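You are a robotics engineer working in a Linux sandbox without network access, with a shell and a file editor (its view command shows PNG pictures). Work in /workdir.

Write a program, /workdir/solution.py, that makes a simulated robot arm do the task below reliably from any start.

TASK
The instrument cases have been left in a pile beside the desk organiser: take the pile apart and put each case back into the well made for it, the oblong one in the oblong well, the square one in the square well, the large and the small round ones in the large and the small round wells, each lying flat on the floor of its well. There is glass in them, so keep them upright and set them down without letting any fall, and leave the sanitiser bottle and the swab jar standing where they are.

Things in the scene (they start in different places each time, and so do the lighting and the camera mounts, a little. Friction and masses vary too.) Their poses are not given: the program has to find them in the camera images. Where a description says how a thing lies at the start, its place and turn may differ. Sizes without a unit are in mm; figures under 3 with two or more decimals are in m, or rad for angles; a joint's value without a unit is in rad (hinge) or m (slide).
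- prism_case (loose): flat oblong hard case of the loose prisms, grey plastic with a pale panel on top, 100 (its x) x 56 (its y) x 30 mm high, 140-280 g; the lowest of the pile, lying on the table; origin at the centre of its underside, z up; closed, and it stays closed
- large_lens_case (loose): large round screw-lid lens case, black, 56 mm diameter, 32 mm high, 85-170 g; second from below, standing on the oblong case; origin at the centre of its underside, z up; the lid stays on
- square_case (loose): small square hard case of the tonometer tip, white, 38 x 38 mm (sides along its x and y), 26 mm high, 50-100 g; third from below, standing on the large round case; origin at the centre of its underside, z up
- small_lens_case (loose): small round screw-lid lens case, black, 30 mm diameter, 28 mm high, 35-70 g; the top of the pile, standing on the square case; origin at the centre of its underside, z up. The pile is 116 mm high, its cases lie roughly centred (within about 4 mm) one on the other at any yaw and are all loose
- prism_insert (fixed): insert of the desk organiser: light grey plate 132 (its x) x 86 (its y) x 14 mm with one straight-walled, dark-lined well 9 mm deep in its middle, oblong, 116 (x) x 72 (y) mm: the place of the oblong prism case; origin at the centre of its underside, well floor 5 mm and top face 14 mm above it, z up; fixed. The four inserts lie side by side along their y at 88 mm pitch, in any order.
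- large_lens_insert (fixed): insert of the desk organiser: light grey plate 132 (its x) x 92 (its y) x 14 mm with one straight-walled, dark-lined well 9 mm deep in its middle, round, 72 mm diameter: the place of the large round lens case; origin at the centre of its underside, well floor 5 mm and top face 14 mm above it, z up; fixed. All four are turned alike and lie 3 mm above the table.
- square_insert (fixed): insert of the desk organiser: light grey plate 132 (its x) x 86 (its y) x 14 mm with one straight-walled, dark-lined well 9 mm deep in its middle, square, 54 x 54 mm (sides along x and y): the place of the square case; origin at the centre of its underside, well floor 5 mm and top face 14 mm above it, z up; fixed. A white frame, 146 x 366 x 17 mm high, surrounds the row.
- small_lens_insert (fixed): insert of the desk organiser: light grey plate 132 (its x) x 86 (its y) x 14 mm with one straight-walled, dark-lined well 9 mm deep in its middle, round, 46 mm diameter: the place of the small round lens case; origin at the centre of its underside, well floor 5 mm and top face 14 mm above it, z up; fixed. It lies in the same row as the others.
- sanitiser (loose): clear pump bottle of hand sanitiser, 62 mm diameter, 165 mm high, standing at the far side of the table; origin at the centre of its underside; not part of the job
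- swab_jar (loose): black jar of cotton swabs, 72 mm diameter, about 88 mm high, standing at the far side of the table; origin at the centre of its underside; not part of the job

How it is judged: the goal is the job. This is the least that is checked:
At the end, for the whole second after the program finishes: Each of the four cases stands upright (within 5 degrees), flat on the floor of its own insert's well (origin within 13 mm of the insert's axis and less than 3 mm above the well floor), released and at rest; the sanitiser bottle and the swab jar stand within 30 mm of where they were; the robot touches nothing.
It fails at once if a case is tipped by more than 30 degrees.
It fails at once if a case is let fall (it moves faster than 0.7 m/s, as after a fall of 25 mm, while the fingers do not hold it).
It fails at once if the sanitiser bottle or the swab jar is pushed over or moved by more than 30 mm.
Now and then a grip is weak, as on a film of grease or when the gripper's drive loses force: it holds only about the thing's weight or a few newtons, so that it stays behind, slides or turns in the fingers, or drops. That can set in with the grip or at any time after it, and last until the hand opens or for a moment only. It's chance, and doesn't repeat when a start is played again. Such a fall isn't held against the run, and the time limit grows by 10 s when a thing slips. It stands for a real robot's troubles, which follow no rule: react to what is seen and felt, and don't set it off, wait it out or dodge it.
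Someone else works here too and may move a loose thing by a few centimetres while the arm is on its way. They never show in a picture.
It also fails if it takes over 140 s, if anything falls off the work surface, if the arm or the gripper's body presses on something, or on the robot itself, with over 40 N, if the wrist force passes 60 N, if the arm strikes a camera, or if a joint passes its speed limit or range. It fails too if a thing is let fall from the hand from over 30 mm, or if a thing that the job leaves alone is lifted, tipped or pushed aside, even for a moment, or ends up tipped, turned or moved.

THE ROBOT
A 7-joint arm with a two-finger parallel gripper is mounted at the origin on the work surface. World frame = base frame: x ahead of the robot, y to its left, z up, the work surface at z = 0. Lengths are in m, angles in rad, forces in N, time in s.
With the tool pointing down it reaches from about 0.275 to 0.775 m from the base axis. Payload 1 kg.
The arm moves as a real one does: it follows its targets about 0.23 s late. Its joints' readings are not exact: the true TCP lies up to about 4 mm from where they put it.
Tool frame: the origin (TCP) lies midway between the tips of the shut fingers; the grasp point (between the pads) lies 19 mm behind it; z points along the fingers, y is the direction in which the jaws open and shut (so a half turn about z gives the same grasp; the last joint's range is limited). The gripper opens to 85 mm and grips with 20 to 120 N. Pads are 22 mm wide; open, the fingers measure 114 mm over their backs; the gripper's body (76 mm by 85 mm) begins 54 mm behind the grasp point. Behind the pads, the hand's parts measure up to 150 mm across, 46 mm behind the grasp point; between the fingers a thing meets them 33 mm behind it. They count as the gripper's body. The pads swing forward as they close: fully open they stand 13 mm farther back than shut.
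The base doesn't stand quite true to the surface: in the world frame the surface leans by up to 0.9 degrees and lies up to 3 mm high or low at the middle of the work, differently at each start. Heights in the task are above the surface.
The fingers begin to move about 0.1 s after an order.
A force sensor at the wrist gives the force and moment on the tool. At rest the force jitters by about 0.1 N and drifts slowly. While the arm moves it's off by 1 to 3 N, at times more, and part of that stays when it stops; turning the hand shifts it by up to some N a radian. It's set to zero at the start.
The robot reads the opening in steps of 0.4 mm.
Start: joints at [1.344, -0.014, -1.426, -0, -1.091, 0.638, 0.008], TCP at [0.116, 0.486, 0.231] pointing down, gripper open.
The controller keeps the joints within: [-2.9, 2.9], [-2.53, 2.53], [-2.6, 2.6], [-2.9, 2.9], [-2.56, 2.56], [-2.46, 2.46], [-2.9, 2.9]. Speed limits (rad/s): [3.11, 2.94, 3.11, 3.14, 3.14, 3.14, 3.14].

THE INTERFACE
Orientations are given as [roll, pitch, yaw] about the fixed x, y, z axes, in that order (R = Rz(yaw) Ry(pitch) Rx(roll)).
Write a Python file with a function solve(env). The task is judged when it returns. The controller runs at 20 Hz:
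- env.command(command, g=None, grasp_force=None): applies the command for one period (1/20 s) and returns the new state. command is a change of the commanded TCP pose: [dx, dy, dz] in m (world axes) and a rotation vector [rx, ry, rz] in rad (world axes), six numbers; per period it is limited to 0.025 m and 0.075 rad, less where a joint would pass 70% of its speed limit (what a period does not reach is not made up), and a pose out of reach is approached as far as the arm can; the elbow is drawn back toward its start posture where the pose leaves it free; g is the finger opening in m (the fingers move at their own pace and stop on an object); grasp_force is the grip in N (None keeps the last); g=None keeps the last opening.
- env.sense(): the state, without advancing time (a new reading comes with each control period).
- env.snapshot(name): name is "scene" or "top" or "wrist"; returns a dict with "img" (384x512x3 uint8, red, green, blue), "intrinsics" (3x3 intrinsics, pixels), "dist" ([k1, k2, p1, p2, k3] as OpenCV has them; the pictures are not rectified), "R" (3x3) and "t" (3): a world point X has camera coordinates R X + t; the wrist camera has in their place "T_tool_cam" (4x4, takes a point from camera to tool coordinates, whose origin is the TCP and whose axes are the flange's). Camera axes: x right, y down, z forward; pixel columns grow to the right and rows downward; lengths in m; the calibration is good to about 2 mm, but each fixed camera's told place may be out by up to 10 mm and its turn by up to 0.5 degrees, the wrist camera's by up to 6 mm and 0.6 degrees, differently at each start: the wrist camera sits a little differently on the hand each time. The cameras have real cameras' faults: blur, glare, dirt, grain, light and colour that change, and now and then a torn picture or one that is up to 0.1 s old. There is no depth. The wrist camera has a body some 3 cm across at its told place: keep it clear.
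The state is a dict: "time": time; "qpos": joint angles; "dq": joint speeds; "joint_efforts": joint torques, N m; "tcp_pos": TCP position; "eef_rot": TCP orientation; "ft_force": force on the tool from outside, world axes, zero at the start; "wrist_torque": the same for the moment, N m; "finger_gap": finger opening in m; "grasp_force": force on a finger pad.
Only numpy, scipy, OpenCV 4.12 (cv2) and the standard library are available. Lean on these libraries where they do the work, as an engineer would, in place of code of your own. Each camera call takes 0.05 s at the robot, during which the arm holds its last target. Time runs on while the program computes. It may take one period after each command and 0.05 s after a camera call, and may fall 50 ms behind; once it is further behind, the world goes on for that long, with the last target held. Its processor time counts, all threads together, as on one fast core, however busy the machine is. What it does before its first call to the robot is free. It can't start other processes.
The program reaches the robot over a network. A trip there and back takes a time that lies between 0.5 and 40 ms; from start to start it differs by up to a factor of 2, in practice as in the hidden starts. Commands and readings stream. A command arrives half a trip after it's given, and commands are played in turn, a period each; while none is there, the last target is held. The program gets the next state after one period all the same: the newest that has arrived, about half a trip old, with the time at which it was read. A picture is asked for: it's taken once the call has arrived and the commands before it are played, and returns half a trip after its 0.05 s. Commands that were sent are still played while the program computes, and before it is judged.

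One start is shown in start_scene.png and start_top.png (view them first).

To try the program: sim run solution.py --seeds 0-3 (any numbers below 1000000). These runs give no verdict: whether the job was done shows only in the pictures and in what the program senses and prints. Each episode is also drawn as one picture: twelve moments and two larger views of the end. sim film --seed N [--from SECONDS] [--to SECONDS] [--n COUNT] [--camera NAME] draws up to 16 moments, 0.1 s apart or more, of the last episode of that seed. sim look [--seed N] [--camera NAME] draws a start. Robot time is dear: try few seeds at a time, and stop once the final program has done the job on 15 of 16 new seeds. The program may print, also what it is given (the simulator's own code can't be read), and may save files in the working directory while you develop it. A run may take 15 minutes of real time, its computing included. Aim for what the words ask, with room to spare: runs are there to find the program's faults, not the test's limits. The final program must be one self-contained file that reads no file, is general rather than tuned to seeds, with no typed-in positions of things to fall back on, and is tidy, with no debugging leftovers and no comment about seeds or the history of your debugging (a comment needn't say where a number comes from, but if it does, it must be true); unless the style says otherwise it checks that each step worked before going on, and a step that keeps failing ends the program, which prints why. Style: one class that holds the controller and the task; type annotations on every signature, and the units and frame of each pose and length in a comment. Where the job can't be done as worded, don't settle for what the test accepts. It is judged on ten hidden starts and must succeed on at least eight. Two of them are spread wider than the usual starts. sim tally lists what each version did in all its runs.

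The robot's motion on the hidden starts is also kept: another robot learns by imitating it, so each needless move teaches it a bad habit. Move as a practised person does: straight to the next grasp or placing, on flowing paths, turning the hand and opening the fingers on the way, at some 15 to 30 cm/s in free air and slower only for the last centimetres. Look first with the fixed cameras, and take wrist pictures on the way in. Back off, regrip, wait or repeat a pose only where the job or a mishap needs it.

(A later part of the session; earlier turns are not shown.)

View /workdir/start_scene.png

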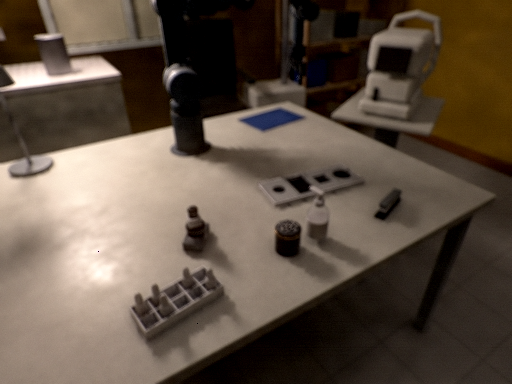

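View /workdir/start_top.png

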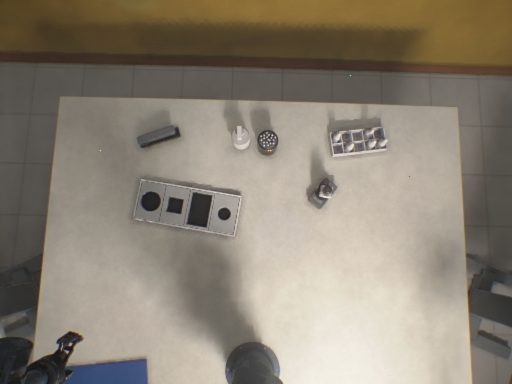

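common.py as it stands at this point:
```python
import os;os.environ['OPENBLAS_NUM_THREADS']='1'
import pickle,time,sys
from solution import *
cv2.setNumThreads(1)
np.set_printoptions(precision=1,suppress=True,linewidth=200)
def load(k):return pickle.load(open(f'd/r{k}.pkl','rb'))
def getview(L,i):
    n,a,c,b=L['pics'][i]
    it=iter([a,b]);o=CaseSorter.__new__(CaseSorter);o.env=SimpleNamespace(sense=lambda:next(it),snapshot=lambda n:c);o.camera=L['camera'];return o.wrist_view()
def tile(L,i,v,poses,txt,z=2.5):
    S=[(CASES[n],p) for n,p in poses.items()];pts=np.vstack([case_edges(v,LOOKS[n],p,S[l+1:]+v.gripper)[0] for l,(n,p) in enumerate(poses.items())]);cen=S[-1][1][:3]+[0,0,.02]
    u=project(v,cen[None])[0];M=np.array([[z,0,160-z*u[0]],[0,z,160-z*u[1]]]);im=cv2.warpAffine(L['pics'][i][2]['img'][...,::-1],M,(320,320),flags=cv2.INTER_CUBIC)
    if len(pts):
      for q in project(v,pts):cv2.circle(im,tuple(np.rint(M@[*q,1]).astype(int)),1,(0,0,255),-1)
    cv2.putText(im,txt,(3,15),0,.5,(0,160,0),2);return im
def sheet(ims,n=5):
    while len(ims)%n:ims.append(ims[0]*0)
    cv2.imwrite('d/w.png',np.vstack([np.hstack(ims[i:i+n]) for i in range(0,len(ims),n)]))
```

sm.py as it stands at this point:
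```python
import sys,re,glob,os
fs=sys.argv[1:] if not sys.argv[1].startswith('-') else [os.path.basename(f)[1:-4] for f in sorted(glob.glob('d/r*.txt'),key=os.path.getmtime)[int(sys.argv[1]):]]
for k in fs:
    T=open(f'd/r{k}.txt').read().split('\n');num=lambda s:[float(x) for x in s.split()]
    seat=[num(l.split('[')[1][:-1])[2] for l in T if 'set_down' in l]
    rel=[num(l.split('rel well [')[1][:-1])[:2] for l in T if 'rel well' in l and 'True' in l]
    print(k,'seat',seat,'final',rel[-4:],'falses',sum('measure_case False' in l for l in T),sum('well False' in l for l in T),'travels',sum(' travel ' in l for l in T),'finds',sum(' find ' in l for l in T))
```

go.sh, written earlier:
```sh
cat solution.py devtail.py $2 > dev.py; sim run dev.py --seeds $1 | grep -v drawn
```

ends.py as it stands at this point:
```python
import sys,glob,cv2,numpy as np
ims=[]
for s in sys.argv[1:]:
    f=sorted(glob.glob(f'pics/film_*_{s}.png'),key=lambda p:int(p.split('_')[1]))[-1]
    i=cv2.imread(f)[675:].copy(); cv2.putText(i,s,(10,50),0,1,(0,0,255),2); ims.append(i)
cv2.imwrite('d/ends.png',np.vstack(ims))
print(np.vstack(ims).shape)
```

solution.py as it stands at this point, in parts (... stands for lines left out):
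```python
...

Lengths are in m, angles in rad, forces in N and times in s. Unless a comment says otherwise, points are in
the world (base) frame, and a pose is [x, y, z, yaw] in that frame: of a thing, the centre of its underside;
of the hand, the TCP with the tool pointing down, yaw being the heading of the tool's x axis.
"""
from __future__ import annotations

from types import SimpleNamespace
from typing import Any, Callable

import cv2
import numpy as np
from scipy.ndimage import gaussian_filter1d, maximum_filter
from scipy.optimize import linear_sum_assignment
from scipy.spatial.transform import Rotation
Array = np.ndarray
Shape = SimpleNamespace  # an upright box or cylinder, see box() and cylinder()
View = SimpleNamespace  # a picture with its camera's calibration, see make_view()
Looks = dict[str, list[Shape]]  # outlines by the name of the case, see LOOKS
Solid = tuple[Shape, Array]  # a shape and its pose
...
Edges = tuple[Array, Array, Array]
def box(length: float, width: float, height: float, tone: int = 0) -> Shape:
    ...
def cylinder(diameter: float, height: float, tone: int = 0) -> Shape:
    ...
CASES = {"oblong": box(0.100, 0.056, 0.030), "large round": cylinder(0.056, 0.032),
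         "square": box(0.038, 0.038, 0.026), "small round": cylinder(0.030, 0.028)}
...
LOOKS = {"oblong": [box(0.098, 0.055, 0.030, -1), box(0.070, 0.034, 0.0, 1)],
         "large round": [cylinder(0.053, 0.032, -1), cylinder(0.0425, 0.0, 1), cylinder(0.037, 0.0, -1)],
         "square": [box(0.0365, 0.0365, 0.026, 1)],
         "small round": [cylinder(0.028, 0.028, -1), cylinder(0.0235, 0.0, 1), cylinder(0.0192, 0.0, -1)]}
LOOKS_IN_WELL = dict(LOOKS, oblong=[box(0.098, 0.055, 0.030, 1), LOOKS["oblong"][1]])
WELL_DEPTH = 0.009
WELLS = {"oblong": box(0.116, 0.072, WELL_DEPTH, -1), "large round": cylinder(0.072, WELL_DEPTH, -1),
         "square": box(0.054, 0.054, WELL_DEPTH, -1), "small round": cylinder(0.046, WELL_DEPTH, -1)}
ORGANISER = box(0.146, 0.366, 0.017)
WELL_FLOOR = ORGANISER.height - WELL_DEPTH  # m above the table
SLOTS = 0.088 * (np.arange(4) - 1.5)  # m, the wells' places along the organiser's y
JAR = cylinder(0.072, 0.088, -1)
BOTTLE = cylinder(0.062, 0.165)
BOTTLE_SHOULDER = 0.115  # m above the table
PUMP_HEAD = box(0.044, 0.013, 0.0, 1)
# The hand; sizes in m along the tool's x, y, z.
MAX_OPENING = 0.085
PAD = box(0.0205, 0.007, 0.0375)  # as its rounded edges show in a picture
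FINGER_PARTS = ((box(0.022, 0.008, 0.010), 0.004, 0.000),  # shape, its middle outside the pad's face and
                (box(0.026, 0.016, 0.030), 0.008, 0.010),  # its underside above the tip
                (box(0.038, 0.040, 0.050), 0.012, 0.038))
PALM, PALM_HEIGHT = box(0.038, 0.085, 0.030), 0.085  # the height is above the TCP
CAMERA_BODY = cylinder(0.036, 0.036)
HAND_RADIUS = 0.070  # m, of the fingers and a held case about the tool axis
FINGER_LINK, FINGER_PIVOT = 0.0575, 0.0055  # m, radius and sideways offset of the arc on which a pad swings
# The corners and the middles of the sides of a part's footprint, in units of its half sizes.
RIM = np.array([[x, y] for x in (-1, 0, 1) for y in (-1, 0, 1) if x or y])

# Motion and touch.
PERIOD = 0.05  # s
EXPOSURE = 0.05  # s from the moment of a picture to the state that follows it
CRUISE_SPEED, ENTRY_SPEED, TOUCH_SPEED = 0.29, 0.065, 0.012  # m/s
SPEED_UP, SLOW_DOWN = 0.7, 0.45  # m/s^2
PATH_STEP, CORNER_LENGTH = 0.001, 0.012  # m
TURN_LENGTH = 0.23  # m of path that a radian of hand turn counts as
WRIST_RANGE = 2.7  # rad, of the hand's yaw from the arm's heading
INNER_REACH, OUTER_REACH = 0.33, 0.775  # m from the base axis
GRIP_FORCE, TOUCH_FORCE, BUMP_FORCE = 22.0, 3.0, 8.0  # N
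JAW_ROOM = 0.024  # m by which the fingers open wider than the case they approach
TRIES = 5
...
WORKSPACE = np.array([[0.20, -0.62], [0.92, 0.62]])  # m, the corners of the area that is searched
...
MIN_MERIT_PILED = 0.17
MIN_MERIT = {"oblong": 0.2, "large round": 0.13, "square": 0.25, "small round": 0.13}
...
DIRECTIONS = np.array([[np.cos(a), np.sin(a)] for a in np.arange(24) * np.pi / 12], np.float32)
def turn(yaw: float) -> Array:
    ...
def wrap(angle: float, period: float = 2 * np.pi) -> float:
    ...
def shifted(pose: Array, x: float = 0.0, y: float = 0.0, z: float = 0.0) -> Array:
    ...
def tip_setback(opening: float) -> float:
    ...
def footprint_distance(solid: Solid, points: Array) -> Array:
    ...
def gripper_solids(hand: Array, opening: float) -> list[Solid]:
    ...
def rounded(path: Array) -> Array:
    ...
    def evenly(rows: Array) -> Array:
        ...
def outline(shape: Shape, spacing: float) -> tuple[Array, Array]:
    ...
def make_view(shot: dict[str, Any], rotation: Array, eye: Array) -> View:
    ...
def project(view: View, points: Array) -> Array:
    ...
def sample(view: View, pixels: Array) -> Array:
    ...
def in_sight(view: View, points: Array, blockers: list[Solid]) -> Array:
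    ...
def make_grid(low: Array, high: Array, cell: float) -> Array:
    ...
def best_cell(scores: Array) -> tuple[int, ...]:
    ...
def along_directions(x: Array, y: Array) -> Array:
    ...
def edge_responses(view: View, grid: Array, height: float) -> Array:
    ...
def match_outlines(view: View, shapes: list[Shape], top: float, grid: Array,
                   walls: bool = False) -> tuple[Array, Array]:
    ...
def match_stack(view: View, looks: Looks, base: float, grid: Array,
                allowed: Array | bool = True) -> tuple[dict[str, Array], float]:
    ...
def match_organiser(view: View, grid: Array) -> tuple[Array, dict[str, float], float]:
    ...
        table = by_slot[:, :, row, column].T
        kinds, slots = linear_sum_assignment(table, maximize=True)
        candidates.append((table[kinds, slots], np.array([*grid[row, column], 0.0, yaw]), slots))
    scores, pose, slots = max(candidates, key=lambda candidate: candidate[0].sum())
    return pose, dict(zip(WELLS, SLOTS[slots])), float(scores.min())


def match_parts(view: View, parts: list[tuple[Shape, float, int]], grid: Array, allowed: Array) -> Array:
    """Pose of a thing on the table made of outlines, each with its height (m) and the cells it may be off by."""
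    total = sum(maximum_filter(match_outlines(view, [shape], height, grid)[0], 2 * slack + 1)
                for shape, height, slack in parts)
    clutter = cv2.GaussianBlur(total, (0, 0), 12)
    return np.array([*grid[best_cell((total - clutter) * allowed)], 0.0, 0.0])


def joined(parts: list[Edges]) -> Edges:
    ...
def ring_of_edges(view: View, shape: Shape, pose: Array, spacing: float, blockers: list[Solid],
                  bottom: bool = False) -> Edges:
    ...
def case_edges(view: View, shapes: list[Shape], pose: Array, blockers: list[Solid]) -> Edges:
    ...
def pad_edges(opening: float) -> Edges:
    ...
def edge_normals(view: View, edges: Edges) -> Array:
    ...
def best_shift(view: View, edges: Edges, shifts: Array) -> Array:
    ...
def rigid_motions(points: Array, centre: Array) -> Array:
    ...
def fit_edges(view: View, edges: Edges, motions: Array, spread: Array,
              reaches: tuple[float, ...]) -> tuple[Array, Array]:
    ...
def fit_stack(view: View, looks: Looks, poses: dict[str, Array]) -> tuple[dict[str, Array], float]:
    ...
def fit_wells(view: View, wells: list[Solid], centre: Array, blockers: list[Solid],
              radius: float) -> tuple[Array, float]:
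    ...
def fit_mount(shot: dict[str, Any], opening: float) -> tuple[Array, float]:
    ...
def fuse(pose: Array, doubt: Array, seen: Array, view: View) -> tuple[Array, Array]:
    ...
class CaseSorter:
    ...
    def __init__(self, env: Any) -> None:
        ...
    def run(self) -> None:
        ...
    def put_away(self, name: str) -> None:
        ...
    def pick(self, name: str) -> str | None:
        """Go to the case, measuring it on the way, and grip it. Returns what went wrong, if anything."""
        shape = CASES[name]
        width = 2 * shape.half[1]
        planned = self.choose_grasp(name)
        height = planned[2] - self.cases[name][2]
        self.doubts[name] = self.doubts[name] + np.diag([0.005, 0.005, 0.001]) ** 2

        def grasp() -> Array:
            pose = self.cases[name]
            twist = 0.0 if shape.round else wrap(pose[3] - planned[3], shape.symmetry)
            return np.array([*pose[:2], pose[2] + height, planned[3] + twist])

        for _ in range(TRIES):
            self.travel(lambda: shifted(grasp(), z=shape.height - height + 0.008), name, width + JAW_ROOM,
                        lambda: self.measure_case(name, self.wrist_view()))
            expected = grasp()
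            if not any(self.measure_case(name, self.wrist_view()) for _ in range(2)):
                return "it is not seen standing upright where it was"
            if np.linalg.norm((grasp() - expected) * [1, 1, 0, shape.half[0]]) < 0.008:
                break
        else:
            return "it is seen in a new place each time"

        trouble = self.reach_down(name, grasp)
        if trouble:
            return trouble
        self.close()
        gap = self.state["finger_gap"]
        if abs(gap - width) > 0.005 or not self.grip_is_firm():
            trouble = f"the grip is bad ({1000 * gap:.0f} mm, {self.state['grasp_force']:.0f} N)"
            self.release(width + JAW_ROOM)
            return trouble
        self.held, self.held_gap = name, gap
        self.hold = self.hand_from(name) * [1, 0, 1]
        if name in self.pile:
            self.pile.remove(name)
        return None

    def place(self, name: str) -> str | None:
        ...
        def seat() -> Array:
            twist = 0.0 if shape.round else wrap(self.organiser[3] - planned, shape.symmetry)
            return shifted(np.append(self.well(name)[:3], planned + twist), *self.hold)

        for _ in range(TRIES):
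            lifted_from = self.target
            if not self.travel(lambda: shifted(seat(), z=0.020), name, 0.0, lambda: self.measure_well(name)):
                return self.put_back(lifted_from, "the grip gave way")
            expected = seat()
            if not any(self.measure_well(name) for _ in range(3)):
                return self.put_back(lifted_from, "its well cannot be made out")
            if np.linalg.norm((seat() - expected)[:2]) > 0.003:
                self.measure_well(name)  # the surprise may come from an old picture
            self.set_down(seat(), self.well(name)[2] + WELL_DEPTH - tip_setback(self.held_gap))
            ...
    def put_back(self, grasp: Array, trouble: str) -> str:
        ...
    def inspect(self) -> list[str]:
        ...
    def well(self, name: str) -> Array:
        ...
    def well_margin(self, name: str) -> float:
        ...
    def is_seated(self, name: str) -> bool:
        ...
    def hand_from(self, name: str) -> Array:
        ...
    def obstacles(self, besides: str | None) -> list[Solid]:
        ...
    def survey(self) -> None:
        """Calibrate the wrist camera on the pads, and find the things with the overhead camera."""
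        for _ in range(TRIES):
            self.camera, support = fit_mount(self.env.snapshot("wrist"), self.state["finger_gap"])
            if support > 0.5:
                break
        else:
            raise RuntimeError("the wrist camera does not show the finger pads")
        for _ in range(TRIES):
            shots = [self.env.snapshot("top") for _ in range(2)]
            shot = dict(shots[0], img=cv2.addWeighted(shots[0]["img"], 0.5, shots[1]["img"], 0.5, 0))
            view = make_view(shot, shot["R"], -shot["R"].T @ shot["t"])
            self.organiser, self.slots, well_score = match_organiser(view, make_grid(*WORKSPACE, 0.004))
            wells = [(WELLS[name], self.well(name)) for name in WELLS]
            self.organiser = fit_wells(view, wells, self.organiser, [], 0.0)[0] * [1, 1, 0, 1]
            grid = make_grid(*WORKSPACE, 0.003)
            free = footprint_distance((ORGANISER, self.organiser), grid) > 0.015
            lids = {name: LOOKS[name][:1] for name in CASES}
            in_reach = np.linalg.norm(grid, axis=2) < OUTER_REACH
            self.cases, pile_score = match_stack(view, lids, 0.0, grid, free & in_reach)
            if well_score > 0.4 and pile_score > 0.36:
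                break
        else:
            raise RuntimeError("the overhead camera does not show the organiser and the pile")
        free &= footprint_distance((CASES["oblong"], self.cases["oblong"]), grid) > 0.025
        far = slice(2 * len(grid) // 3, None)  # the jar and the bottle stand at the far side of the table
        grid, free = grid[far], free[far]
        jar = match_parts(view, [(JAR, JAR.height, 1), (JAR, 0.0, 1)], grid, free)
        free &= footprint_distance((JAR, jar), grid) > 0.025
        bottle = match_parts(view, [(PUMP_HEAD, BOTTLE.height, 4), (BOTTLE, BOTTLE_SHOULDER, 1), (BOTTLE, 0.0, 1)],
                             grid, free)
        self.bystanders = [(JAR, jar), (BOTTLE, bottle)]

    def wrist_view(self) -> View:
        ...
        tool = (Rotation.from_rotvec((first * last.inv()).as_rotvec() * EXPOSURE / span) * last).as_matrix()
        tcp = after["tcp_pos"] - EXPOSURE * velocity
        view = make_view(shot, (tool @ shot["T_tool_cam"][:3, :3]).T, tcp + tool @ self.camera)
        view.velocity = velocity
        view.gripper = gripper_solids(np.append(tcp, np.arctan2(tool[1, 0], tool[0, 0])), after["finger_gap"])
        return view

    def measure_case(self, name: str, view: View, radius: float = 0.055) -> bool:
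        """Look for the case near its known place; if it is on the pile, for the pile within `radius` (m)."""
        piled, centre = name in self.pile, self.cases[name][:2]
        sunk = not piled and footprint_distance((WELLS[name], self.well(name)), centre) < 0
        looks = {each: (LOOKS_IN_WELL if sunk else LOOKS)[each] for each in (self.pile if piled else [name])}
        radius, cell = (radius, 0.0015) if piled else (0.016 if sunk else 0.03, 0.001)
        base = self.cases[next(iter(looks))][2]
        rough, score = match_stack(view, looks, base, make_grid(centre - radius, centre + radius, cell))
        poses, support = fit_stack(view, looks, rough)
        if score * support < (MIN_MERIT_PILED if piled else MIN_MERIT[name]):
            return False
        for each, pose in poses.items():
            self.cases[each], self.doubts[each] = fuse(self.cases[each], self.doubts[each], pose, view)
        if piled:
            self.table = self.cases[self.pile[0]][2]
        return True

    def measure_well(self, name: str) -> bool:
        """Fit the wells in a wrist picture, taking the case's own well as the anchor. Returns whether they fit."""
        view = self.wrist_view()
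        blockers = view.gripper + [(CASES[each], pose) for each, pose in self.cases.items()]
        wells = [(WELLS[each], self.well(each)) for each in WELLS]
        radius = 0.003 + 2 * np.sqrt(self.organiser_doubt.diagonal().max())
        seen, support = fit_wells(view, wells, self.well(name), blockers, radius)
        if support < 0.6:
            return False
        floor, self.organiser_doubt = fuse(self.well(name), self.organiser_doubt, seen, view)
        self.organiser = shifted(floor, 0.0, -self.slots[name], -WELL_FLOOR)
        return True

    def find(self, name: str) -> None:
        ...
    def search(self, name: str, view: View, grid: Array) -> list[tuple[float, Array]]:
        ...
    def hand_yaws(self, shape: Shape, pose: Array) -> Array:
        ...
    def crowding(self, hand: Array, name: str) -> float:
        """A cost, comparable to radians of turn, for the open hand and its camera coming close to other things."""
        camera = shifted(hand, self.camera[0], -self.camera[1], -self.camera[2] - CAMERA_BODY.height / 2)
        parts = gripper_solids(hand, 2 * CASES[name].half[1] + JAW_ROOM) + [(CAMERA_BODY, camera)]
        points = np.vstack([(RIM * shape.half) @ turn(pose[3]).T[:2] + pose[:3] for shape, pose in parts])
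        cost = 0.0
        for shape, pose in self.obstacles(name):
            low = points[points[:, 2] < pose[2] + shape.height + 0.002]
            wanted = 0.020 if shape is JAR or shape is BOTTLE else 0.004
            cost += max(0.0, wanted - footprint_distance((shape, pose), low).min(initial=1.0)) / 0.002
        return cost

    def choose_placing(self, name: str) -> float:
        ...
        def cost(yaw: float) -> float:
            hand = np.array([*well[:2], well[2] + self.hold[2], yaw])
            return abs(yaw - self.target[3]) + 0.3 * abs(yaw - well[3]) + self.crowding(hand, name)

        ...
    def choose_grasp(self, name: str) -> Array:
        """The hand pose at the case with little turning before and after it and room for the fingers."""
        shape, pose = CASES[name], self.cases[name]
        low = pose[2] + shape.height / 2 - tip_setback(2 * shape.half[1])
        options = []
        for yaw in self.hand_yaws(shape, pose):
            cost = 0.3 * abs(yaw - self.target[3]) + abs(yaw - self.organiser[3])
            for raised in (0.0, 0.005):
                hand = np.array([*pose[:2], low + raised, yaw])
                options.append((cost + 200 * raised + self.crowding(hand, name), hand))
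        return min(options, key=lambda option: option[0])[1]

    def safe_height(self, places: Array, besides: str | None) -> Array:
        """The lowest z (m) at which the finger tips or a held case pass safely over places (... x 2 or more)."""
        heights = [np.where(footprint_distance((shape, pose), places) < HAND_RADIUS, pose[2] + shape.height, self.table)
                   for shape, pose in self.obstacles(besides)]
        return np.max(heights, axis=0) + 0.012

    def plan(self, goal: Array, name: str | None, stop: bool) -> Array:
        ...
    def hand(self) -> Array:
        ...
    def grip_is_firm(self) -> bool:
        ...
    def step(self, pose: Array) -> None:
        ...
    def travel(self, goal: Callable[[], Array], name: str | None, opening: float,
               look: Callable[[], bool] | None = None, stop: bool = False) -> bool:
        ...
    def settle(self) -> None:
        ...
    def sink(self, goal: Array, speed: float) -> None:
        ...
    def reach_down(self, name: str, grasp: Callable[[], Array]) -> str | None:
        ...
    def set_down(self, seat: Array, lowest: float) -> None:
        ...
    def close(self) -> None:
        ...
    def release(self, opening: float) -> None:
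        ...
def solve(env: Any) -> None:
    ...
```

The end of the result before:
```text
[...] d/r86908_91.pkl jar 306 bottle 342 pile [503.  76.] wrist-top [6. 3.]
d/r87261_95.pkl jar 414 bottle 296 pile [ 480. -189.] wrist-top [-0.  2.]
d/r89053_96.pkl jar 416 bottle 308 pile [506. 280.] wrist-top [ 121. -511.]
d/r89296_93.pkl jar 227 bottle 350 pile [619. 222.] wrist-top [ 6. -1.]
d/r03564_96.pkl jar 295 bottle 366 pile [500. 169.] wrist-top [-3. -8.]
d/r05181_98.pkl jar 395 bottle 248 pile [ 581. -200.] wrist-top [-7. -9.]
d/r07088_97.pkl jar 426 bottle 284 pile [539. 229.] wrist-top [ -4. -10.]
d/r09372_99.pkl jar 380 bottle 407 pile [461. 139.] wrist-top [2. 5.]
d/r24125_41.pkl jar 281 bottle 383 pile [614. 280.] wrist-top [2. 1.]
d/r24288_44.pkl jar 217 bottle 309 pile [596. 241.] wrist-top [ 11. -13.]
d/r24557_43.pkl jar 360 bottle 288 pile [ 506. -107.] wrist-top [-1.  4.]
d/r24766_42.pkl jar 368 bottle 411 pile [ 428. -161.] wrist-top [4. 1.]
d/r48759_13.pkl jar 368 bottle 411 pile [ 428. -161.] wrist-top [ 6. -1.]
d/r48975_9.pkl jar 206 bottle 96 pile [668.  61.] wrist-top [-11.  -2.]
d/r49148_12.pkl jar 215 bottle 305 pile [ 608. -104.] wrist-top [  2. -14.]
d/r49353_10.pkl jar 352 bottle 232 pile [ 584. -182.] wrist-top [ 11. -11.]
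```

```bash
cd /workdir && cat > bt.py <<'E'
from common import *
L=load(sys.argv[1]);P=[c[3] for c in L['calls'] if c[0]=='match_parts'];jar,bot=P[-2:]
W=[c[3] for c in L['calls'] if c[0]=='fit_wells'];print(W[0][0]*1e3,[ (c[1],c[3][0]*1e3) for c in L['calls'] if c[0]=='fit_wells'][1:3])
ims=[]
for i in map(int,sys.argv[2].split(',')):
    n,a,c,b=L['pics'][i]
    v=getview(L,i) if n=='wrist' else make_view(c,c['R'],-c['R'].T@c['t'])
    im=c['img'][...,::-1].copy()
    for s,p,hs in((BOTTLE,bot,(0,.115)),(JAR,jar,(0,.088))):
        for h in hs:
            for q in project(v,outline(s,.006)[0]+p[:3]+[0,0,h]):
                if abs(q).max()<2000:cv2.circle(im,tuple(np.rint(q).astype(int)),1,(0,0,255),-1)
    cv2.putText(im,f'{i} {b["time"]:.1f}',(3,15),0,.5,(0,160,0),2);ims.append(im)
sheet(ims,3);print(len(L['pics']))
E
python3 bt.py 48975_9 1,3,4,9,10,15,16,21,22
```

View /workdir/d/w.png

```text
[ 625.8 -228.7   -5.5  -67.8] [(6, array([626.3, -97.1,   8.6, -73.8])), (7, array([627. , -93.5,   8.5, -76.1]))]
28
```

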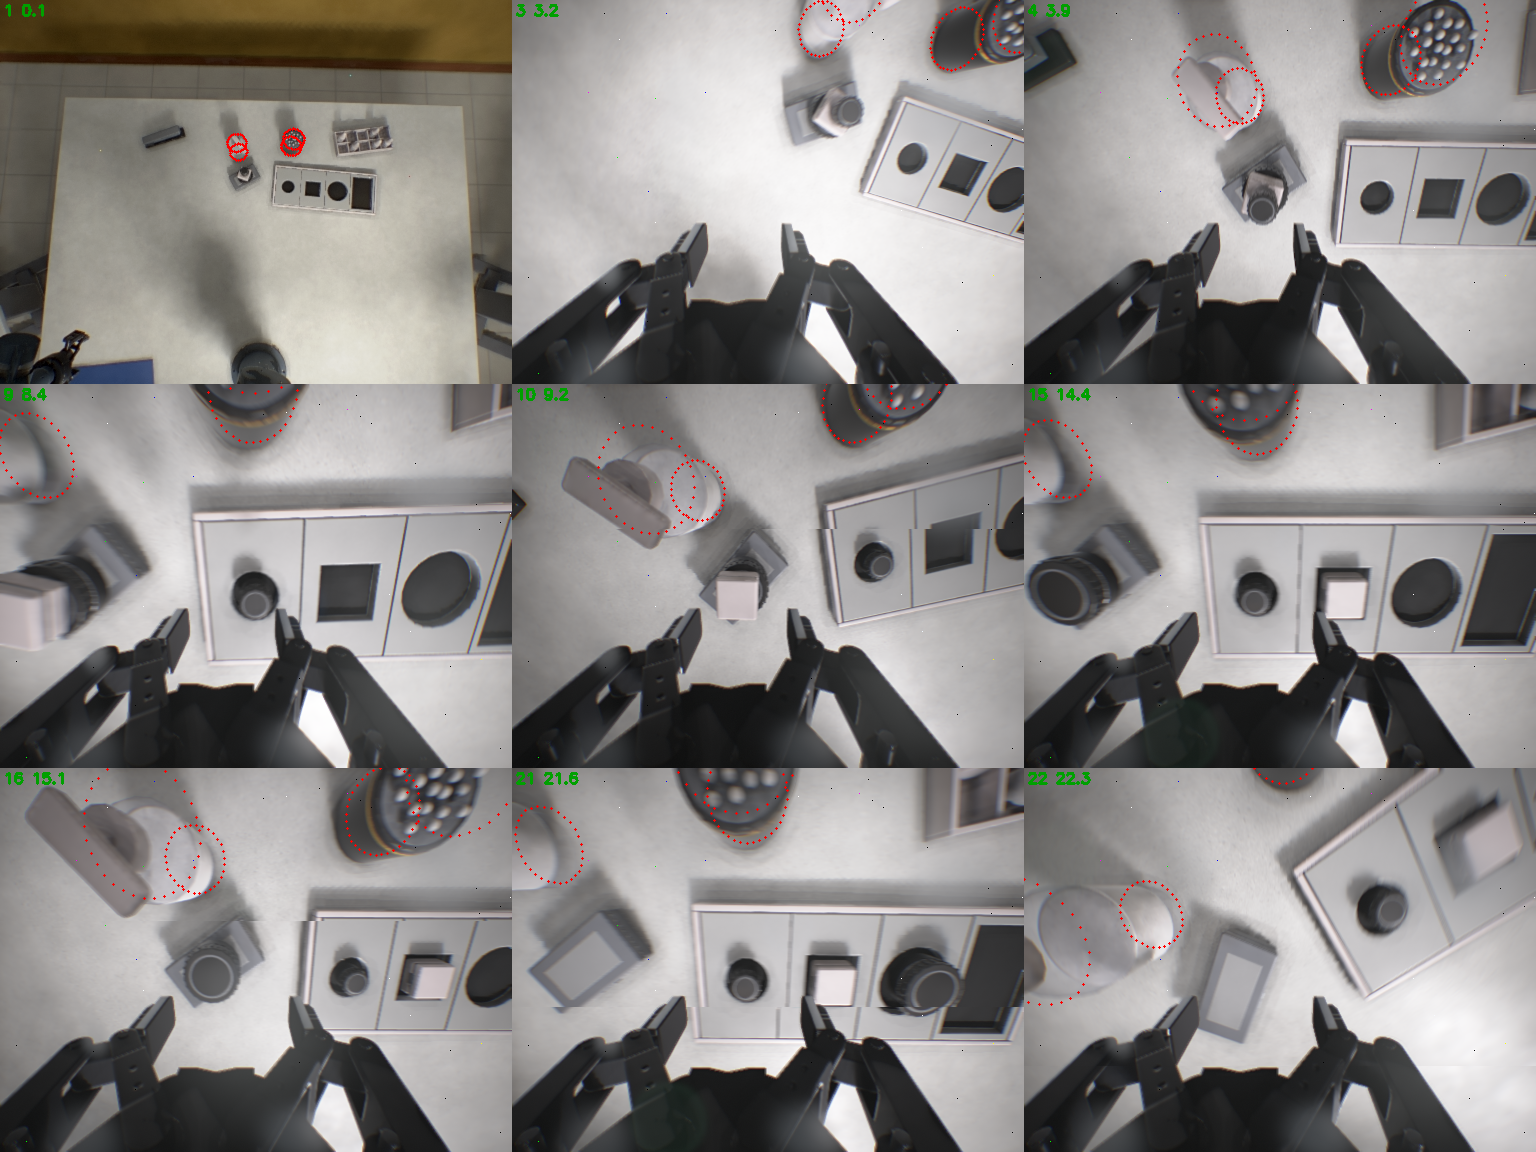

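```bash
cd /workdir && cp solution.py d/v12.py && cat ed.py && python3 - <<'E'
s=open('solution.py').read()
def rep(a,b):
    global s
    assert s.count(a)==1,a
    s=s.replace(a,b)
rep('from types import SimpleNamespace','from itertools import product\nfrom types import SimpleNamespace')
rep('''CAMERA_BODY = cylinder(0.036, 0.036)
HAND_RADIUS = 0.070  # m, of the fingers and a held case about the tool axis
''','''KNUCKLES, KNUCKLE_HEIGHT = box(0.038, 0.150, 0.050), 0.050  # the hand at its widest; height as above
CAMERA_BODY = cylinder(0.036, 0.036)
# Room that the moving hand is given, as radii (m) about the tool axis, each with the height (m) above the TCP
# at which it begins: for the fingers and a held case, and for the knuckles.
HAND_ROOM = ((0.070, 0.0), (0.092, 0.040))
''')
rep('''        height = planned[2] - self.cases[name][2]
        self.doubts''','''        offset = (planned - self.cases[name])[:3] @ turn(planned[3])  # m, along the hand's axes
        self.doubts''')
rep('''            return np.array([*pose[:2], pose[2] + height, planned[3] + twist])

        for _ in range(TRIES):
            self.travel(lambda: shifted(grasp(), z=shape.height - height + 0.008), name, width + JAW_ROOM,
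                        lambda: self.measure_case(name, self.wrist_view()))
            expected = grasp()
            if not any(self.measure_case(name, self.wrist_view()) for _ in range(2)):
''','''            return shifted(np.append(pose[:3], planned[3] + twist), *offset)

        def look() -> bool:
            return self.measure_case(name, self.wrist_view())

        for _ in range(TRIES):
            self.travel(lambda: shifted(grasp(), z=shape.height - offset[2] + 0.008), name, width + JAW_ROOM, look)
            expected = grasp()
            if not self.confirm(grasp, look):
''')
rep('''            expected = seat()
            if not any(self.measure_well(name) for _ in range(3)):
                return self.put_back(lifted_from, "its well cannot be made out")
            if np.linalg.norm((seat() - expected)[:2]) > 0.003:
                self.measure_well(name)  # the surprise may come from an old picture
''','''            if not self.confirm(seat, lambda: self.measure_well(name)):
                return self.put_back(lifted_from, "its well cannot be made out")
''')
rep('''    def measure_case(self''','''    def confirm(self, goal: Callable[[], Array], look: Callable[[], bool]) -> bool:
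        """Look before going down to a hand pose; again if that moves it, for the picture may have been old."""
        expected = goal()
        if not any(look() for _ in range(3)):
            return False
        if np.linalg.norm((goal() - expected)[:2]) > 0.003:
            look()
        return True

    def measure_case(self''')
rep('''        self.organiser = shifted(floor, 0.0, -self.slots[name], -WELL_FLOOR)
''','''        correction = shifted(floor, 0.0, -self.slots[name], -WELL_FLOOR) - self.organiser
        self.organiser = self.organiser + correction
        # The overhead camera's error is much the same for all that it showed.
        self.bystanders = [(shape, pose + correction * [1, 1, 1, 0]) for shape, pose in self.bystanders]
''')
rep('''        parts = gripper_solids(hand, 2 * CASES[name].half[1] + JAW_ROOM) + [(CAMERA_BODY, camera)]
''','''        parts = gripper_solids(hand, 2 * CASES[name].half[1] + JAW_ROOM)
        parts += [(KNUCKLES, shifted(hand, z=KNUCKLE_HEIGHT)), (CAMERA_BODY, camera)]
''')
rep('''            low = points[points[:, 2] < pose[2] + shape.height + 0.002]
            wanted = 0.020 if shape is JAR or shape is BOTTLE else 0.004
''','''            wanted = 0.020 if shape is JAR or shape is BOTTLE else 0.004
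            low = points[points[:, 2] < pose[2] + shape.height + wanted / 2]
''')
rep('''            hand = np.array([*well[:2], well[2] + self.hold[2], yaw])
''','''            hand = shifted(np.append(well[:3], yaw), *self.hold)
''')
rep('''        """The hand pose at the case with little turning before and after it and room for the fingers."""
        shape, pose = CASES[name], self.cases[name]
        low = pose[2] + shape.height / 2 - tip_setback(2 * shape.half[1])
        options = []
        for yaw in self.hand_yaws(shape, pose):
            cost = 0.3 * abs(yaw - self.target[3]) + abs(yaw - self.organiser[3])
            for raised in (0.0, 0.005):
                hand = np.array([*pose[:2], low + raised, yaw])
                options.append((cost + 200 * raised + self.crowding(hand, name), hand))
''','''        """The hand pose at the case with little turning before and after it and room for the fingers.

        The oblong case fits between the fingers one way only, so where it is crowded it is taken off centre.
        """
        shape, pose = CASES[name], self.cases[name]
        low = shape.height / 2 - tip_setback(2 * shape.half[1])
        sides = (0, -1, 1) if name == "oblong" else (0,)
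        options = []
        for yaw, along, across, raised in product(self.hand_yaws(shape, pose), sides, sides, (0, 1)):
            hand = shifted(np.append(pose[:3], yaw), 0.018 * along, 0.007 * across, low + 0.005 * raised)
            turning = 0.3 * abs(yaw - self.target[3]) + abs(yaw - self.organiser[3])
            options.append((turning + 2 * (abs(along) + abs(across)) + raised + self.crowding(hand, name), hand))
''')
rep('''        """The lowest z (m) at which the finger tips or a held case pass safely over places (... x 2 or more)."""
        heights = [np.where(footprint_distance((shape, pose), places) < HAND_RADIUS, pose[2] + shape.height, self.table)
                   for shape, pose in self.obstacles(besides)]
''','''        """The lowest z (m) at which the finger tips or a held case pass safely over places (... x 2 or more)."""
        heights = [np.where(footprint_distance((shape, pose), places) < radius, pose[2] + shape.height - above,
                            self.table) for (shape, pose), (radius, above) in product(self.obstacles(besides), HAND_ROOM)]
''')
rep('''        heights = [np.where(footprint_distance((shape, pose), places) < radius, pose[2] + shape.height - above,
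                            self.table) for (shape, pose), (radius, above) in product(self.obstacles(besides), HAND_ROOM)]
''','''        heights = [np.where(footprint_distance((shape, pose), places) < room, pose[2] + shape.height - up, self.table)
                   for shape, pose in self.obstacles(besides) for room, up in HAND_ROOM]
''')
open('solution.py','w').write(s)
E
awk 'length>120' solution.py; grep -n HAND_RADIUS solution.py; sh go.sh 27; sh go.sh 115; sim tally | tail -1
```

```text
s=open('solution.py').read()
def rep(a,b):
    global s
    assert s.count(a)==1,(s.count(a),a)
    s=s.replace(a,b)
def between(a,b,new):
    global s
    i=s.index(a);j=s.index(b,i);s=s[:i]+new+s[j:]
def save():open('solution.py','w').write(s)
seed 27: ran (31.91 s, 0.36 s of it while the program computed)
  peaks (forces smoothed over 0.04 s; joint_speed as a share of its limit): {'wrist_N': 13.51, 'joint_speed': 0.3}
  printed:
    All four cases are in their wells.
    log 17055_85
1 run
seed 115: ran (28.78 s, 0.37 s of it while the program computed)
  peaks (forces smoothed over 0.04 s; joint_speed as a share of its limit): {'wrist_N': 20.53, 'joint_speed': 0.38}
  printed:
    All four cases are in their wells.
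    log 20655_93
1 run
The program as it stands hasn't run.
```

```bash
cd /workdir && sim tally | tail -3; python3 sm.py -2; grep -v '^      ' d/r17055_85.txt | cut -c1-150; grep -n 'square\|measure_well\|fit_wells\|set_down' d/r20655_93.txt | cut -c1-150; sim film --seed 27 --from 21.5 --to 29 --n 16 --camera wrist
```

View /workdir/pics/part_12_27.png

```text
version 12, solution.py: 16 runs, on seeds 100-115; peak wrist force 25 N, highest fall 0 mm, largest shift of a thing to be left alone 0 mm
version 13, dev.py: 2 runs, on seeds 27,115; peak wrist force 20 N, highest fall 0 mm, largest shift of a thing to be left alone 0 mm
The program as it stands hasn't run.
17055_85 seat [-2.6, -3.8, -3.1, -2.5] final [[0.6, 1.1], [0.4, -0.5], [0.1, 0.2], [-0.1, 0.3]] falses 0 0 travels 9 finds 0
20655_93 seat [0.3, -0.9, 0.4, 0.5] final [[1.1, 1.0], [0.5, -0.5], [0.1, 0.4], [0.6, 0.6]] falses 4 0 travels 9 finds 0
0.00-0.00 survey None 
3.14-3.14 measure_case True small round [659.8  55.7  88.4   0. ]
0.00-3.79 travel True 
3.87-3.87 measure_case True small round [658.6  56.9  88.6   0. ]
4.35-4.35 measure_case True small round [658.4  57.2  88.3   0. ]
3.87-4.45 reach_down None goal [658.4  57.2 101.8 -67.8] off [-0.1 -0.2  4.2  0. ]
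4.45-4.85 close None gap 28.9 F 22.5
0.00-4.85 pick None 
5.50-5.58 measure_well True [ 626.7 -101.5   10.5  -76.9]
4.85-6.18 travel True 
6.18-6.26 measure_well True [627.2 -93.7   9.5 -75. ]
6.26-6.34 measure_well True [627.1 -93.7   9.2 -75.2]
6.34-7.89 set_down None above seat [ 0.2  0.3 -2.6 -0. ]
7.89-8.09 release None 
8.18-8.18 measure_case True small round [627.8 -93.4   7.6   0. ] rel well [ 0.6  0.3 -1.6 75.2]
4.85-8.18 place None 
9.05-9.05 measure_case True square [ 656.7   61.1   60.9 1253.2]
8.18-9.70 travel True 
9.78-9.78 measure_case True square [ 657.3   58.9   60.9 1237.2]
10.26-10.26 measure_case True square [ 657.4   58.9   61.  1251.5]
9.78-10.36 reach_down None goal [ 657.4   58.9   72.7 -319.3] off [ -0.6   1.3   3.6 -11.6]
10.36-10.71 close None gap 37.5 F 23.1
8.18-10.71 pick None 
11.86-11.94 measure_well True [ 620.6 -181.6    8.9  -72.8]
10.71-12.59 travel True 
12.59-12.67 measure_well True [ 621.  -182.6    8.6  -71.3]
12.67-14.22 set_down None above seat [ 0.   0.4 -3.8 -0. ]
14.22-14.42 release None 
14.50-14.50 measure_case True square [ 621.6 -182.1    6.1 1491.2] rel well [   0.6    0.6   -2.5 1562.5]
10.71-14.50 place None 
15.58-15.58 measure_case True large round [656.4  58.3  29.1   0. ]
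14.50-16.23 travel True 
16.31-16.31 measure_case True large round [656.   57.7  29.3   0. ]
16.83-16.83 measure_case True large round [656.  58.  30.   0.]
16.31-16.98 reach_down None goal [ 656.    58.    41.7 -464. ] off [-0.4 -0.1  3.  -0.1]
16.98-17.38 close None gap 55.1 F 24.0
14.50-17.38 pick None 
18.78-18.87 measure_well True [ 613.7 -270.5    7.9  -76.1]
17.38-19.47 travel True 
19.47-19.55 measure_well True [ 613.6 -269.1    7.7  -75.1]
19.55-21.10 set_down None above seat [ 0.1  0.3 -3.1  0.2]
21.10-21.30 release None 
21.38-21.38 measure_case True large round [ 614.8 -269.4    6.5    0. ] rel well [ 1.2 -0.3 -1.2 75.1]
17.38-21.38 place None 
23.16-23.16 measure_case True oblong [ 655.7   60.6   -0.6 2099.6]
21.38-23.61 travel True 
23.69-23.69 measure_case True oblong [ 655.4   59.8   -0.2 2091.6]
24.22-24.22 measure_case True oblong [ 655.6   60.1    0.6 2090.3]
23.69-24.32 reach_down None goal [  640.6    72.2    11.3 -1051.3] off [-0.5  0.1  3.9  2.1]
24.32-24.72 close None gap 55.9 F 24.3
21.38-24.72 pick None 
26.72-26.79 measure_well True [ 606.9 -356.9    6.8  -77.8]
24.72-27.39 travel True 
27.39-27.48 measure_well True [ 608.  -356.9    6.7  -74.1]
27.48-28.98 set_down None above seat [-0.   0.3 -2.5 -0. ]
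28.98-29.18 release None 
29.26-29.26 measure_case True oblong [ 608.2 -356.4    4.6 3088.5] rel well [   0.2    0.5   -2.1 3162.5]
24.72-29.26 place None 
29.26-30.46 travel True 
30.53-30.53 measure_case True small round [628.1 -92.5   7.2   0. ] rel well [ 0.6  1.1  0.5 74.1]
30.53-30.53 measure_case True square [ 621.5 -181.9    5.5 1499.2] rel well [   0.4   -0.5   -1.1 1573.2]
30.53-30.53 measure_case True large round [ 614.6 -268.9    6.6    0. ] rel well [ 0.1  0.2 -0.1 74.1]
30.53-30.53 measure_case True oblong [ 607.9 -356.6    4.2 3095.8] rel well [  -0.1    0.3   -2.5 3169.9]
29.26-30.53 inspect [] 
3:      fit_wells pic 2 [ 475.6 -210.5   -7.6  126.1] q=1.00 8ms
24:      fit_wells pic 7 [ 493.7 -343.4    5.8  117.4] q=0.83 15ms
25:5.57-5.63 measure_well True [ 493.6 -341.8    6.3  117.4]
27:      fit_wells pic 8 [ 495.1 -342.5    8.   120.2] q=1.00 10ms
28:6.28-6.35 measure_well True [ 494.7 -342.7    6.9  120.2]
29:6.35-7.60 set_down None above seat [ 0.4  0.1  0.3 -0.1]
37:9.44-9.44 measure_case False square [ 459.2   97.4   59.7 1419.2]
40:9.71-9.71 measure_case True square [ 452.5   97.1   60.1 1412.8]
44:10.18-10.18 measure_case True square [ 453.6   96.9   60.4 1388.3]
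47:10.64-10.64 measure_case True square [ 452.3   97.2   59.9 1403. ]
51:      fit_wells pic 14 [466.5 -87.7   9.7 137.2] q=0.73 3ms
52:11.69-11.76 measure_well True [464.7 -80.7   7.9 137.2]
54:      fit_wells pic 15 [463.1 -85.6   2.6 127.2] q=0.99 3ms
55:12.36-12.43 measure_well True [463.3 -82.3   7.4 127.2]
56:12.43-13.78 set_down None above seat [ 0.2  0.3 -0.9 -0. ]
60:14.04-14.04 measure_case True square [462.8 -82.2   6.9 140.9] rel well [-0.4  0.1 -0.5 13.7]
78:      fit_wells pic 21 [ 482.8 -257.2    5.6  117.1] q=0.65 8ms
79:17.61-17.68 measure_well True [ 483.8 -257.     6.9  117.1]
81:      fit_wells pic 22 [ 483.9 -255.2    7.4  120.2] q=0.98 6ms
82:18.32-18.39 measure_well True [ 483.9 -255.5    7.   120.2]
83:18.39-19.64 set_down None above seat [ 0.2  0.3  0.4 -0. ]
99:      fit_wells pic 26 [ 471.5 -170.3    5.2  112.7] q=0.69 5ms
100:23.99-24.06 measure_well True [ 472.  -168.8    6.3  112.7]
102:      fit_wells pic 27 [ 473.5 -168.6    7.5  116.7] q=0.98 4ms
103:24.71-24.77 measure_well True [ 473.1 -168.7    6.6  116.7]
104:24.77-25.98 set_down None above seat [ 0.3  0.3  0.5 -0.1]
116:27.42-27.42 measure_case True square [463.3 -81.8   6.8 147.6] rel well [ 0.5 -0.5  0.2 30.9]
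picture: /workdir/pics/part_12_27.png
```

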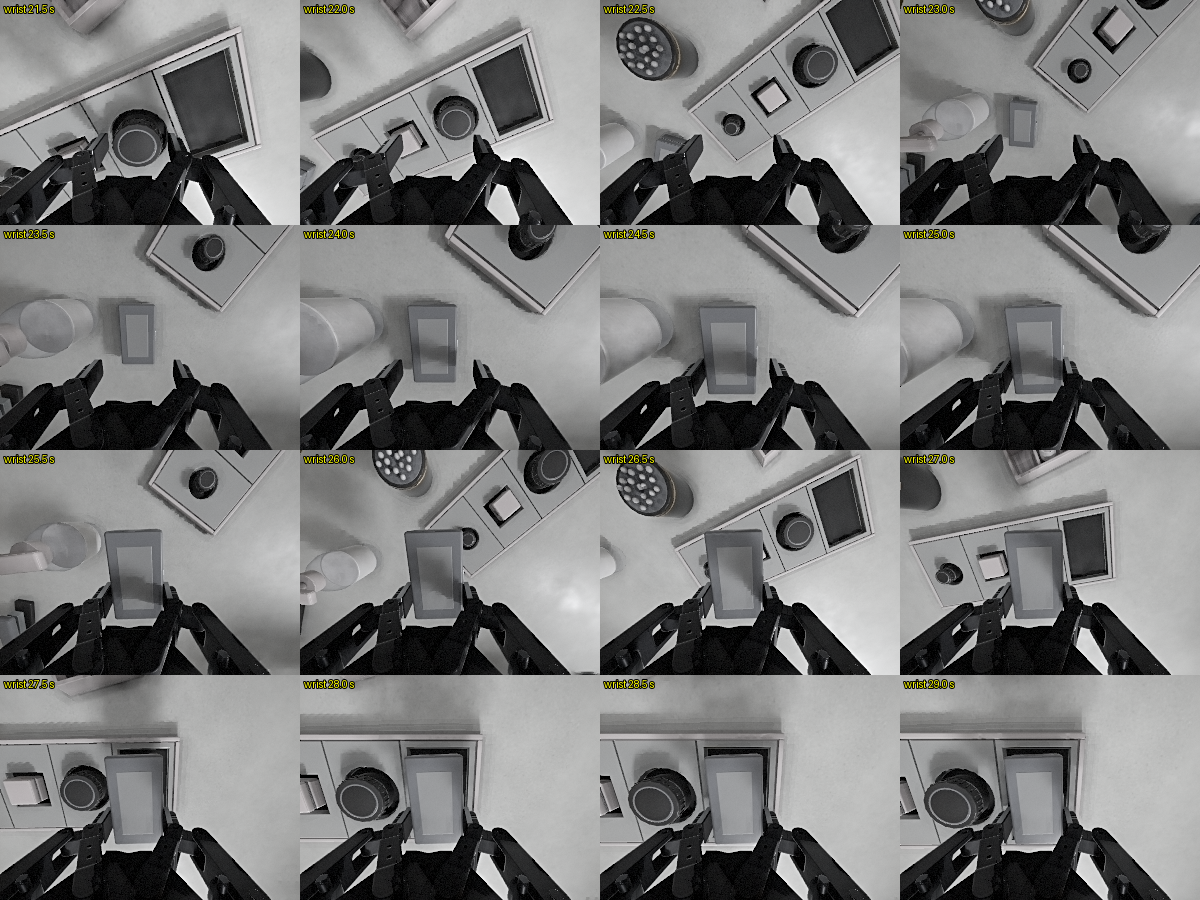

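```bash
cd /workdir && python3 -m pyflakes solution.py 2>&1 | head -3; sim run solution.py --seeds 200-207 | grep -v drawn; sim tally | tail -1
```

```text
seed 200: ran (30.87 s, 0.45 s of it while the program computed)
  peaks (forces smoothed over 0.04 s; joint_speed as a share of its limit): {'wrist_N': 20.62, 'joint_speed': 0.22}
  printed:
    All four cases are in their wells.
seed 201: ran (31.07 s, 0.42 s of it while the program computed)
  peaks (forces smoothed over 0.04 s; joint_speed as a share of its limit): {'wrist_N': 22.46, 'joint_speed': 0.4}
  printed:
    All four cases are in their wells.
seed 202: ran (30.33 s, 0.45 s of it while the program computed)
  peaks (forces smoothed over 0.04 s; joint_speed as a share of its limit): {'wrist_N': 23.33, 'joint_speed': 0.23}
  printed:
    All four cases are in their wells.
seed 203: ran (32.84 s, 0.46 s of it while the program computed)
  peaks (forces smoothed over 0.04 s; joint_speed as a share of its limit): {'wrist_N': 21.65, 'joint_speed': 0.25}
  printed:
    All four cases are in their wells.
seed 204: ran (33.17 s, 0.34 s of it while the program computed)
  peaks (forces smoothed over 0.04 s; joint_speed as a share of its limit): {'wrist_N': 18.67, 'joint_speed': 0.26}
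  printed:
    All four cases are in their wells.
seed 205: ran (31.76 s, 0.43 s of it while the program computed)
  peaks (forces smoothed over 0.04 s; joint_speed as a share of its limit): {'wrist_N': 14.99, 'joint_speed': 0.26}
  printed:
    All four cases are in their wells.
seed 206: ran (35.38 s, 0.62 s of it while the program computed)
  peaks (forces smoothed over 0.04 s; joint_speed as a share of its limit): {'wrist_N': 19.08, 'joint_speed': 0.51}
  printed:
    All four cases are in their wells.
seed 207: ran (36.74 s, 0.44 s of it while the program computed)
  peaks (forces smoothed over 0.04 s; joint_speed as a share of its limit): {'wrist_N': 14.42, 'joint_speed': 0.24}
  printed:
    All four cases are in their wells.
8 run
version 14, solution.py as it stands: 8 runs, on seeds 200-207; peak wrist force 23 N, highest fall 0 mm, largest shift of a thing to be left alone 0 mm
```

```bash
cd /workdir && sim run solution.py --seeds 208-215 | grep -v drawn; sim tally | tail -1; python3 - <<'E'
import glob,cv2,numpy as np
t=[]
for s in range(200,216):
    i=cv2.imread(glob.glob(f'pics/film_*_{s}.png')[-1])[675:,:600][90:320].copy();cv2.putText(i,str(s),(5,25),0,.8,(0,0,255),2);t.append(i)
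for n,k in(('e1',0),('ends',8)): cv2.imwrite(f'd/{n}.png',np.vstack([np.hstack(t[j:j+2]) for j in range(k,k+8,2)]))
E
```

View /workdir/d/e1.png

View /workdir/d/ends.png

```text
seed 208: ran (29.69 s, 0.42 s of it while the program computed)
  peaks (forces smoothed over 0.04 s; joint_speed as a share of its limit): {'wrist_N': 17.71, 'joint_speed': 0.26}
  printed:
    All four cases are in their wells.
seed 209: ran (31.14 s, 0.26 s of it while the program computed)
  peaks (forces smoothed over 0.04 s; joint_speed as a share of its limit): {'wrist_N': 16.02, 'joint_speed': 0.17}
  printed:
    All four cases are in their wells.
seed 210: ran (29.02 s, 0.25 s of it while the program computed)
  peaks (forces smoothed over 0.04 s; joint_speed as a share of its limit): {'wrist_N': 18.84, 'joint_speed': 0.37}
  printed:
    All four cases are in their wells.
seed 211: ran (31.91 s, 0.23 s of it while the program computed)
  peaks (forces smoothed over 0.04 s; joint_speed as a share of its limit): {'wrist_N': 16.23, 'joint_speed': 0.26}
  printed:
    All four cases are in their wells.
seed 212: ran (29.82 s, 0.21 s of it while the program computed)
  peaks (forces smoothed over 0.04 s; joint_speed as a share of its limit): {'wrist_N': 17.37, 'joint_speed': 0.39}
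  printed:
    All four cases are in their wells.
seed 213: ran (29.24 s, 0.33 s of it while the program computed)
  peaks (forces smoothed over 0.04 s; joint_speed as a share of its limit): {'wrist_N': 16.86, 'joint_speed': 0.17}
  printed:
    All four cases are in their wells.
seed 214: ran (37.33 s, 0.24 s of it while the program computed)
  peaks (forces smoothed over 0.04 s; joint_speed as a share of its limit): {'wrist_N': 23.43, 'joint_speed': 0.27}
  printed:
    5.6 s, small round case: it slipped from the fingers.
    All four cases are in their wells.
seed 215: ran (35.58 s, 0.33 s of it while the program computed)
  peaks (forces smoothed over 0.04 s; joint_speed as a share of its limit): {'wrist_N': 15.72, 'joint_speed': 0.35}
  printed:
    All four cases are in their wells.
8 run
version 14, solution.py as it stands: 16 runs, on seeds 200-215; peak wrist force 23 N, highest fall 0 mm, largest shift of a thing to be left alone 0 mm
```

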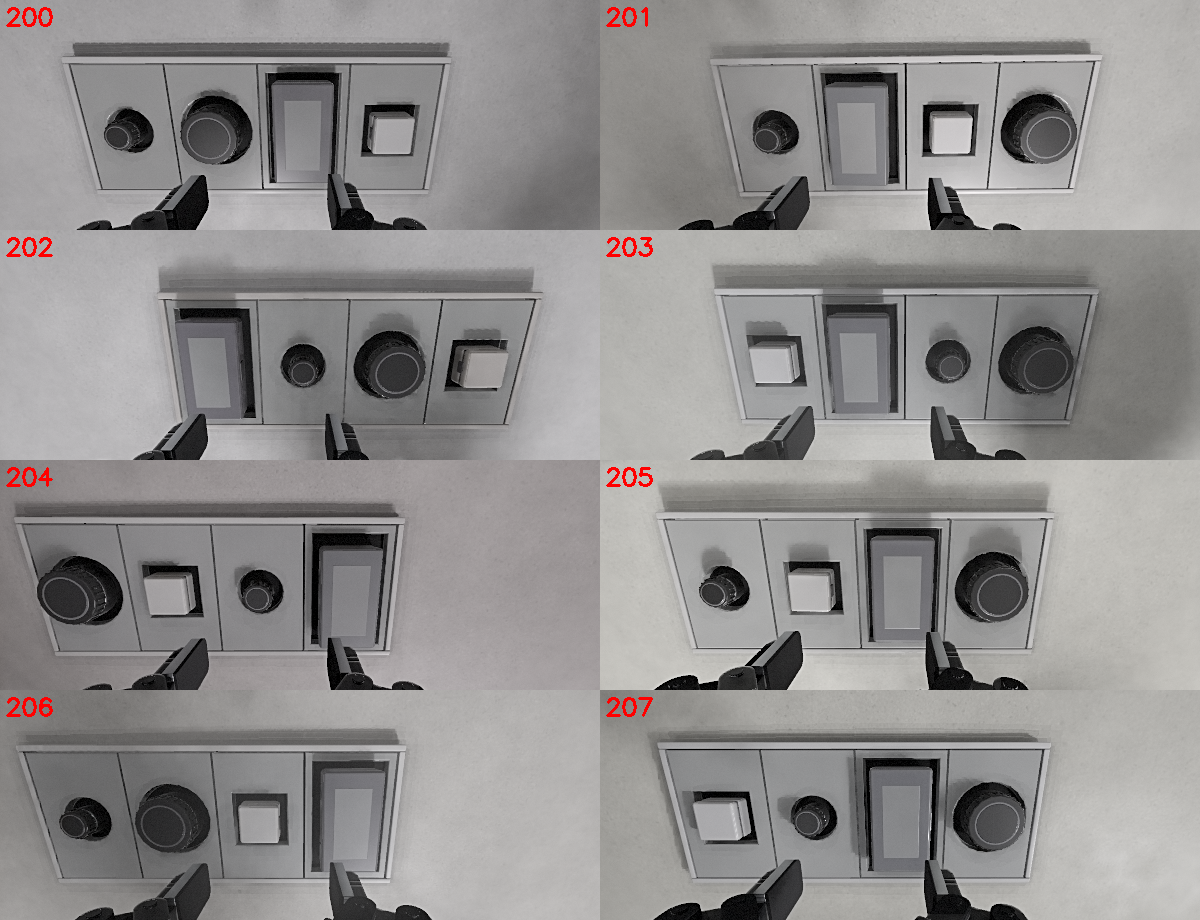

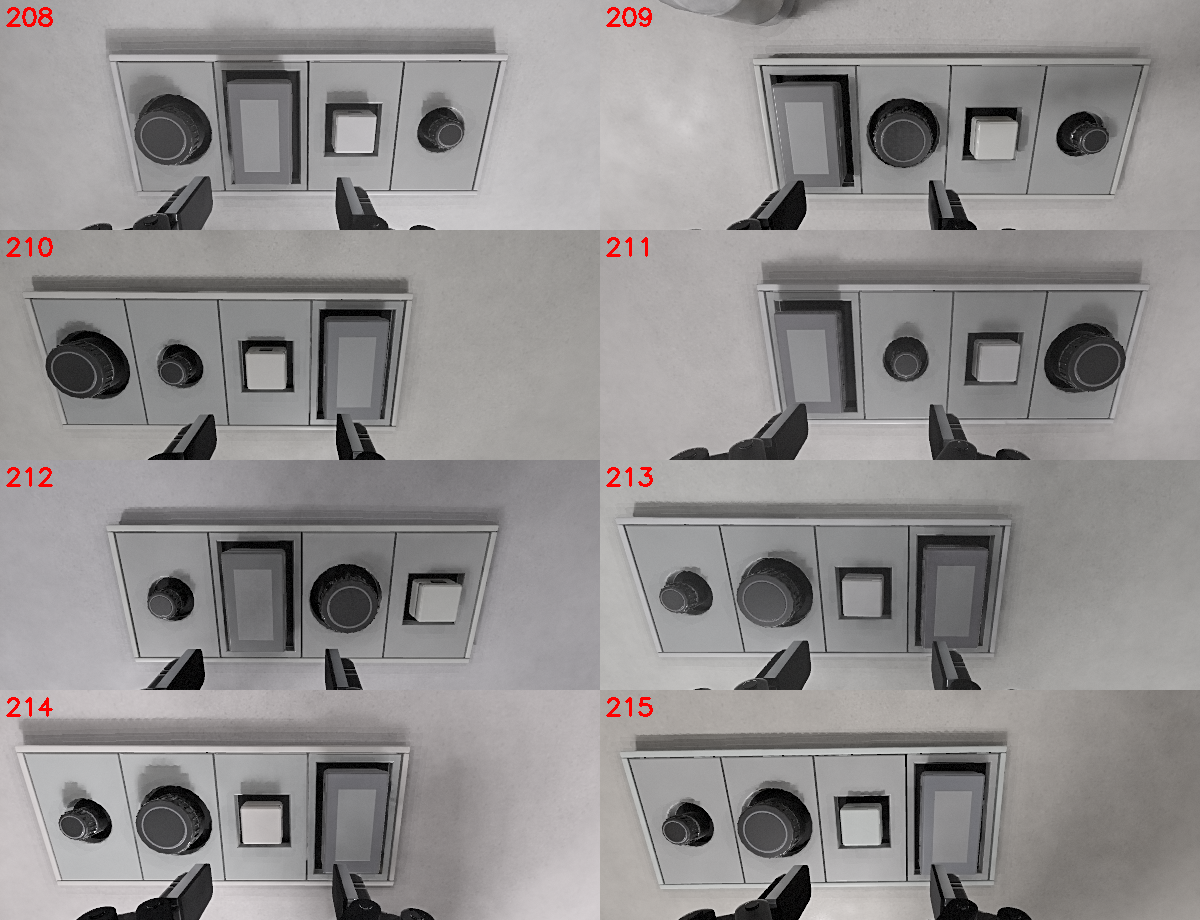

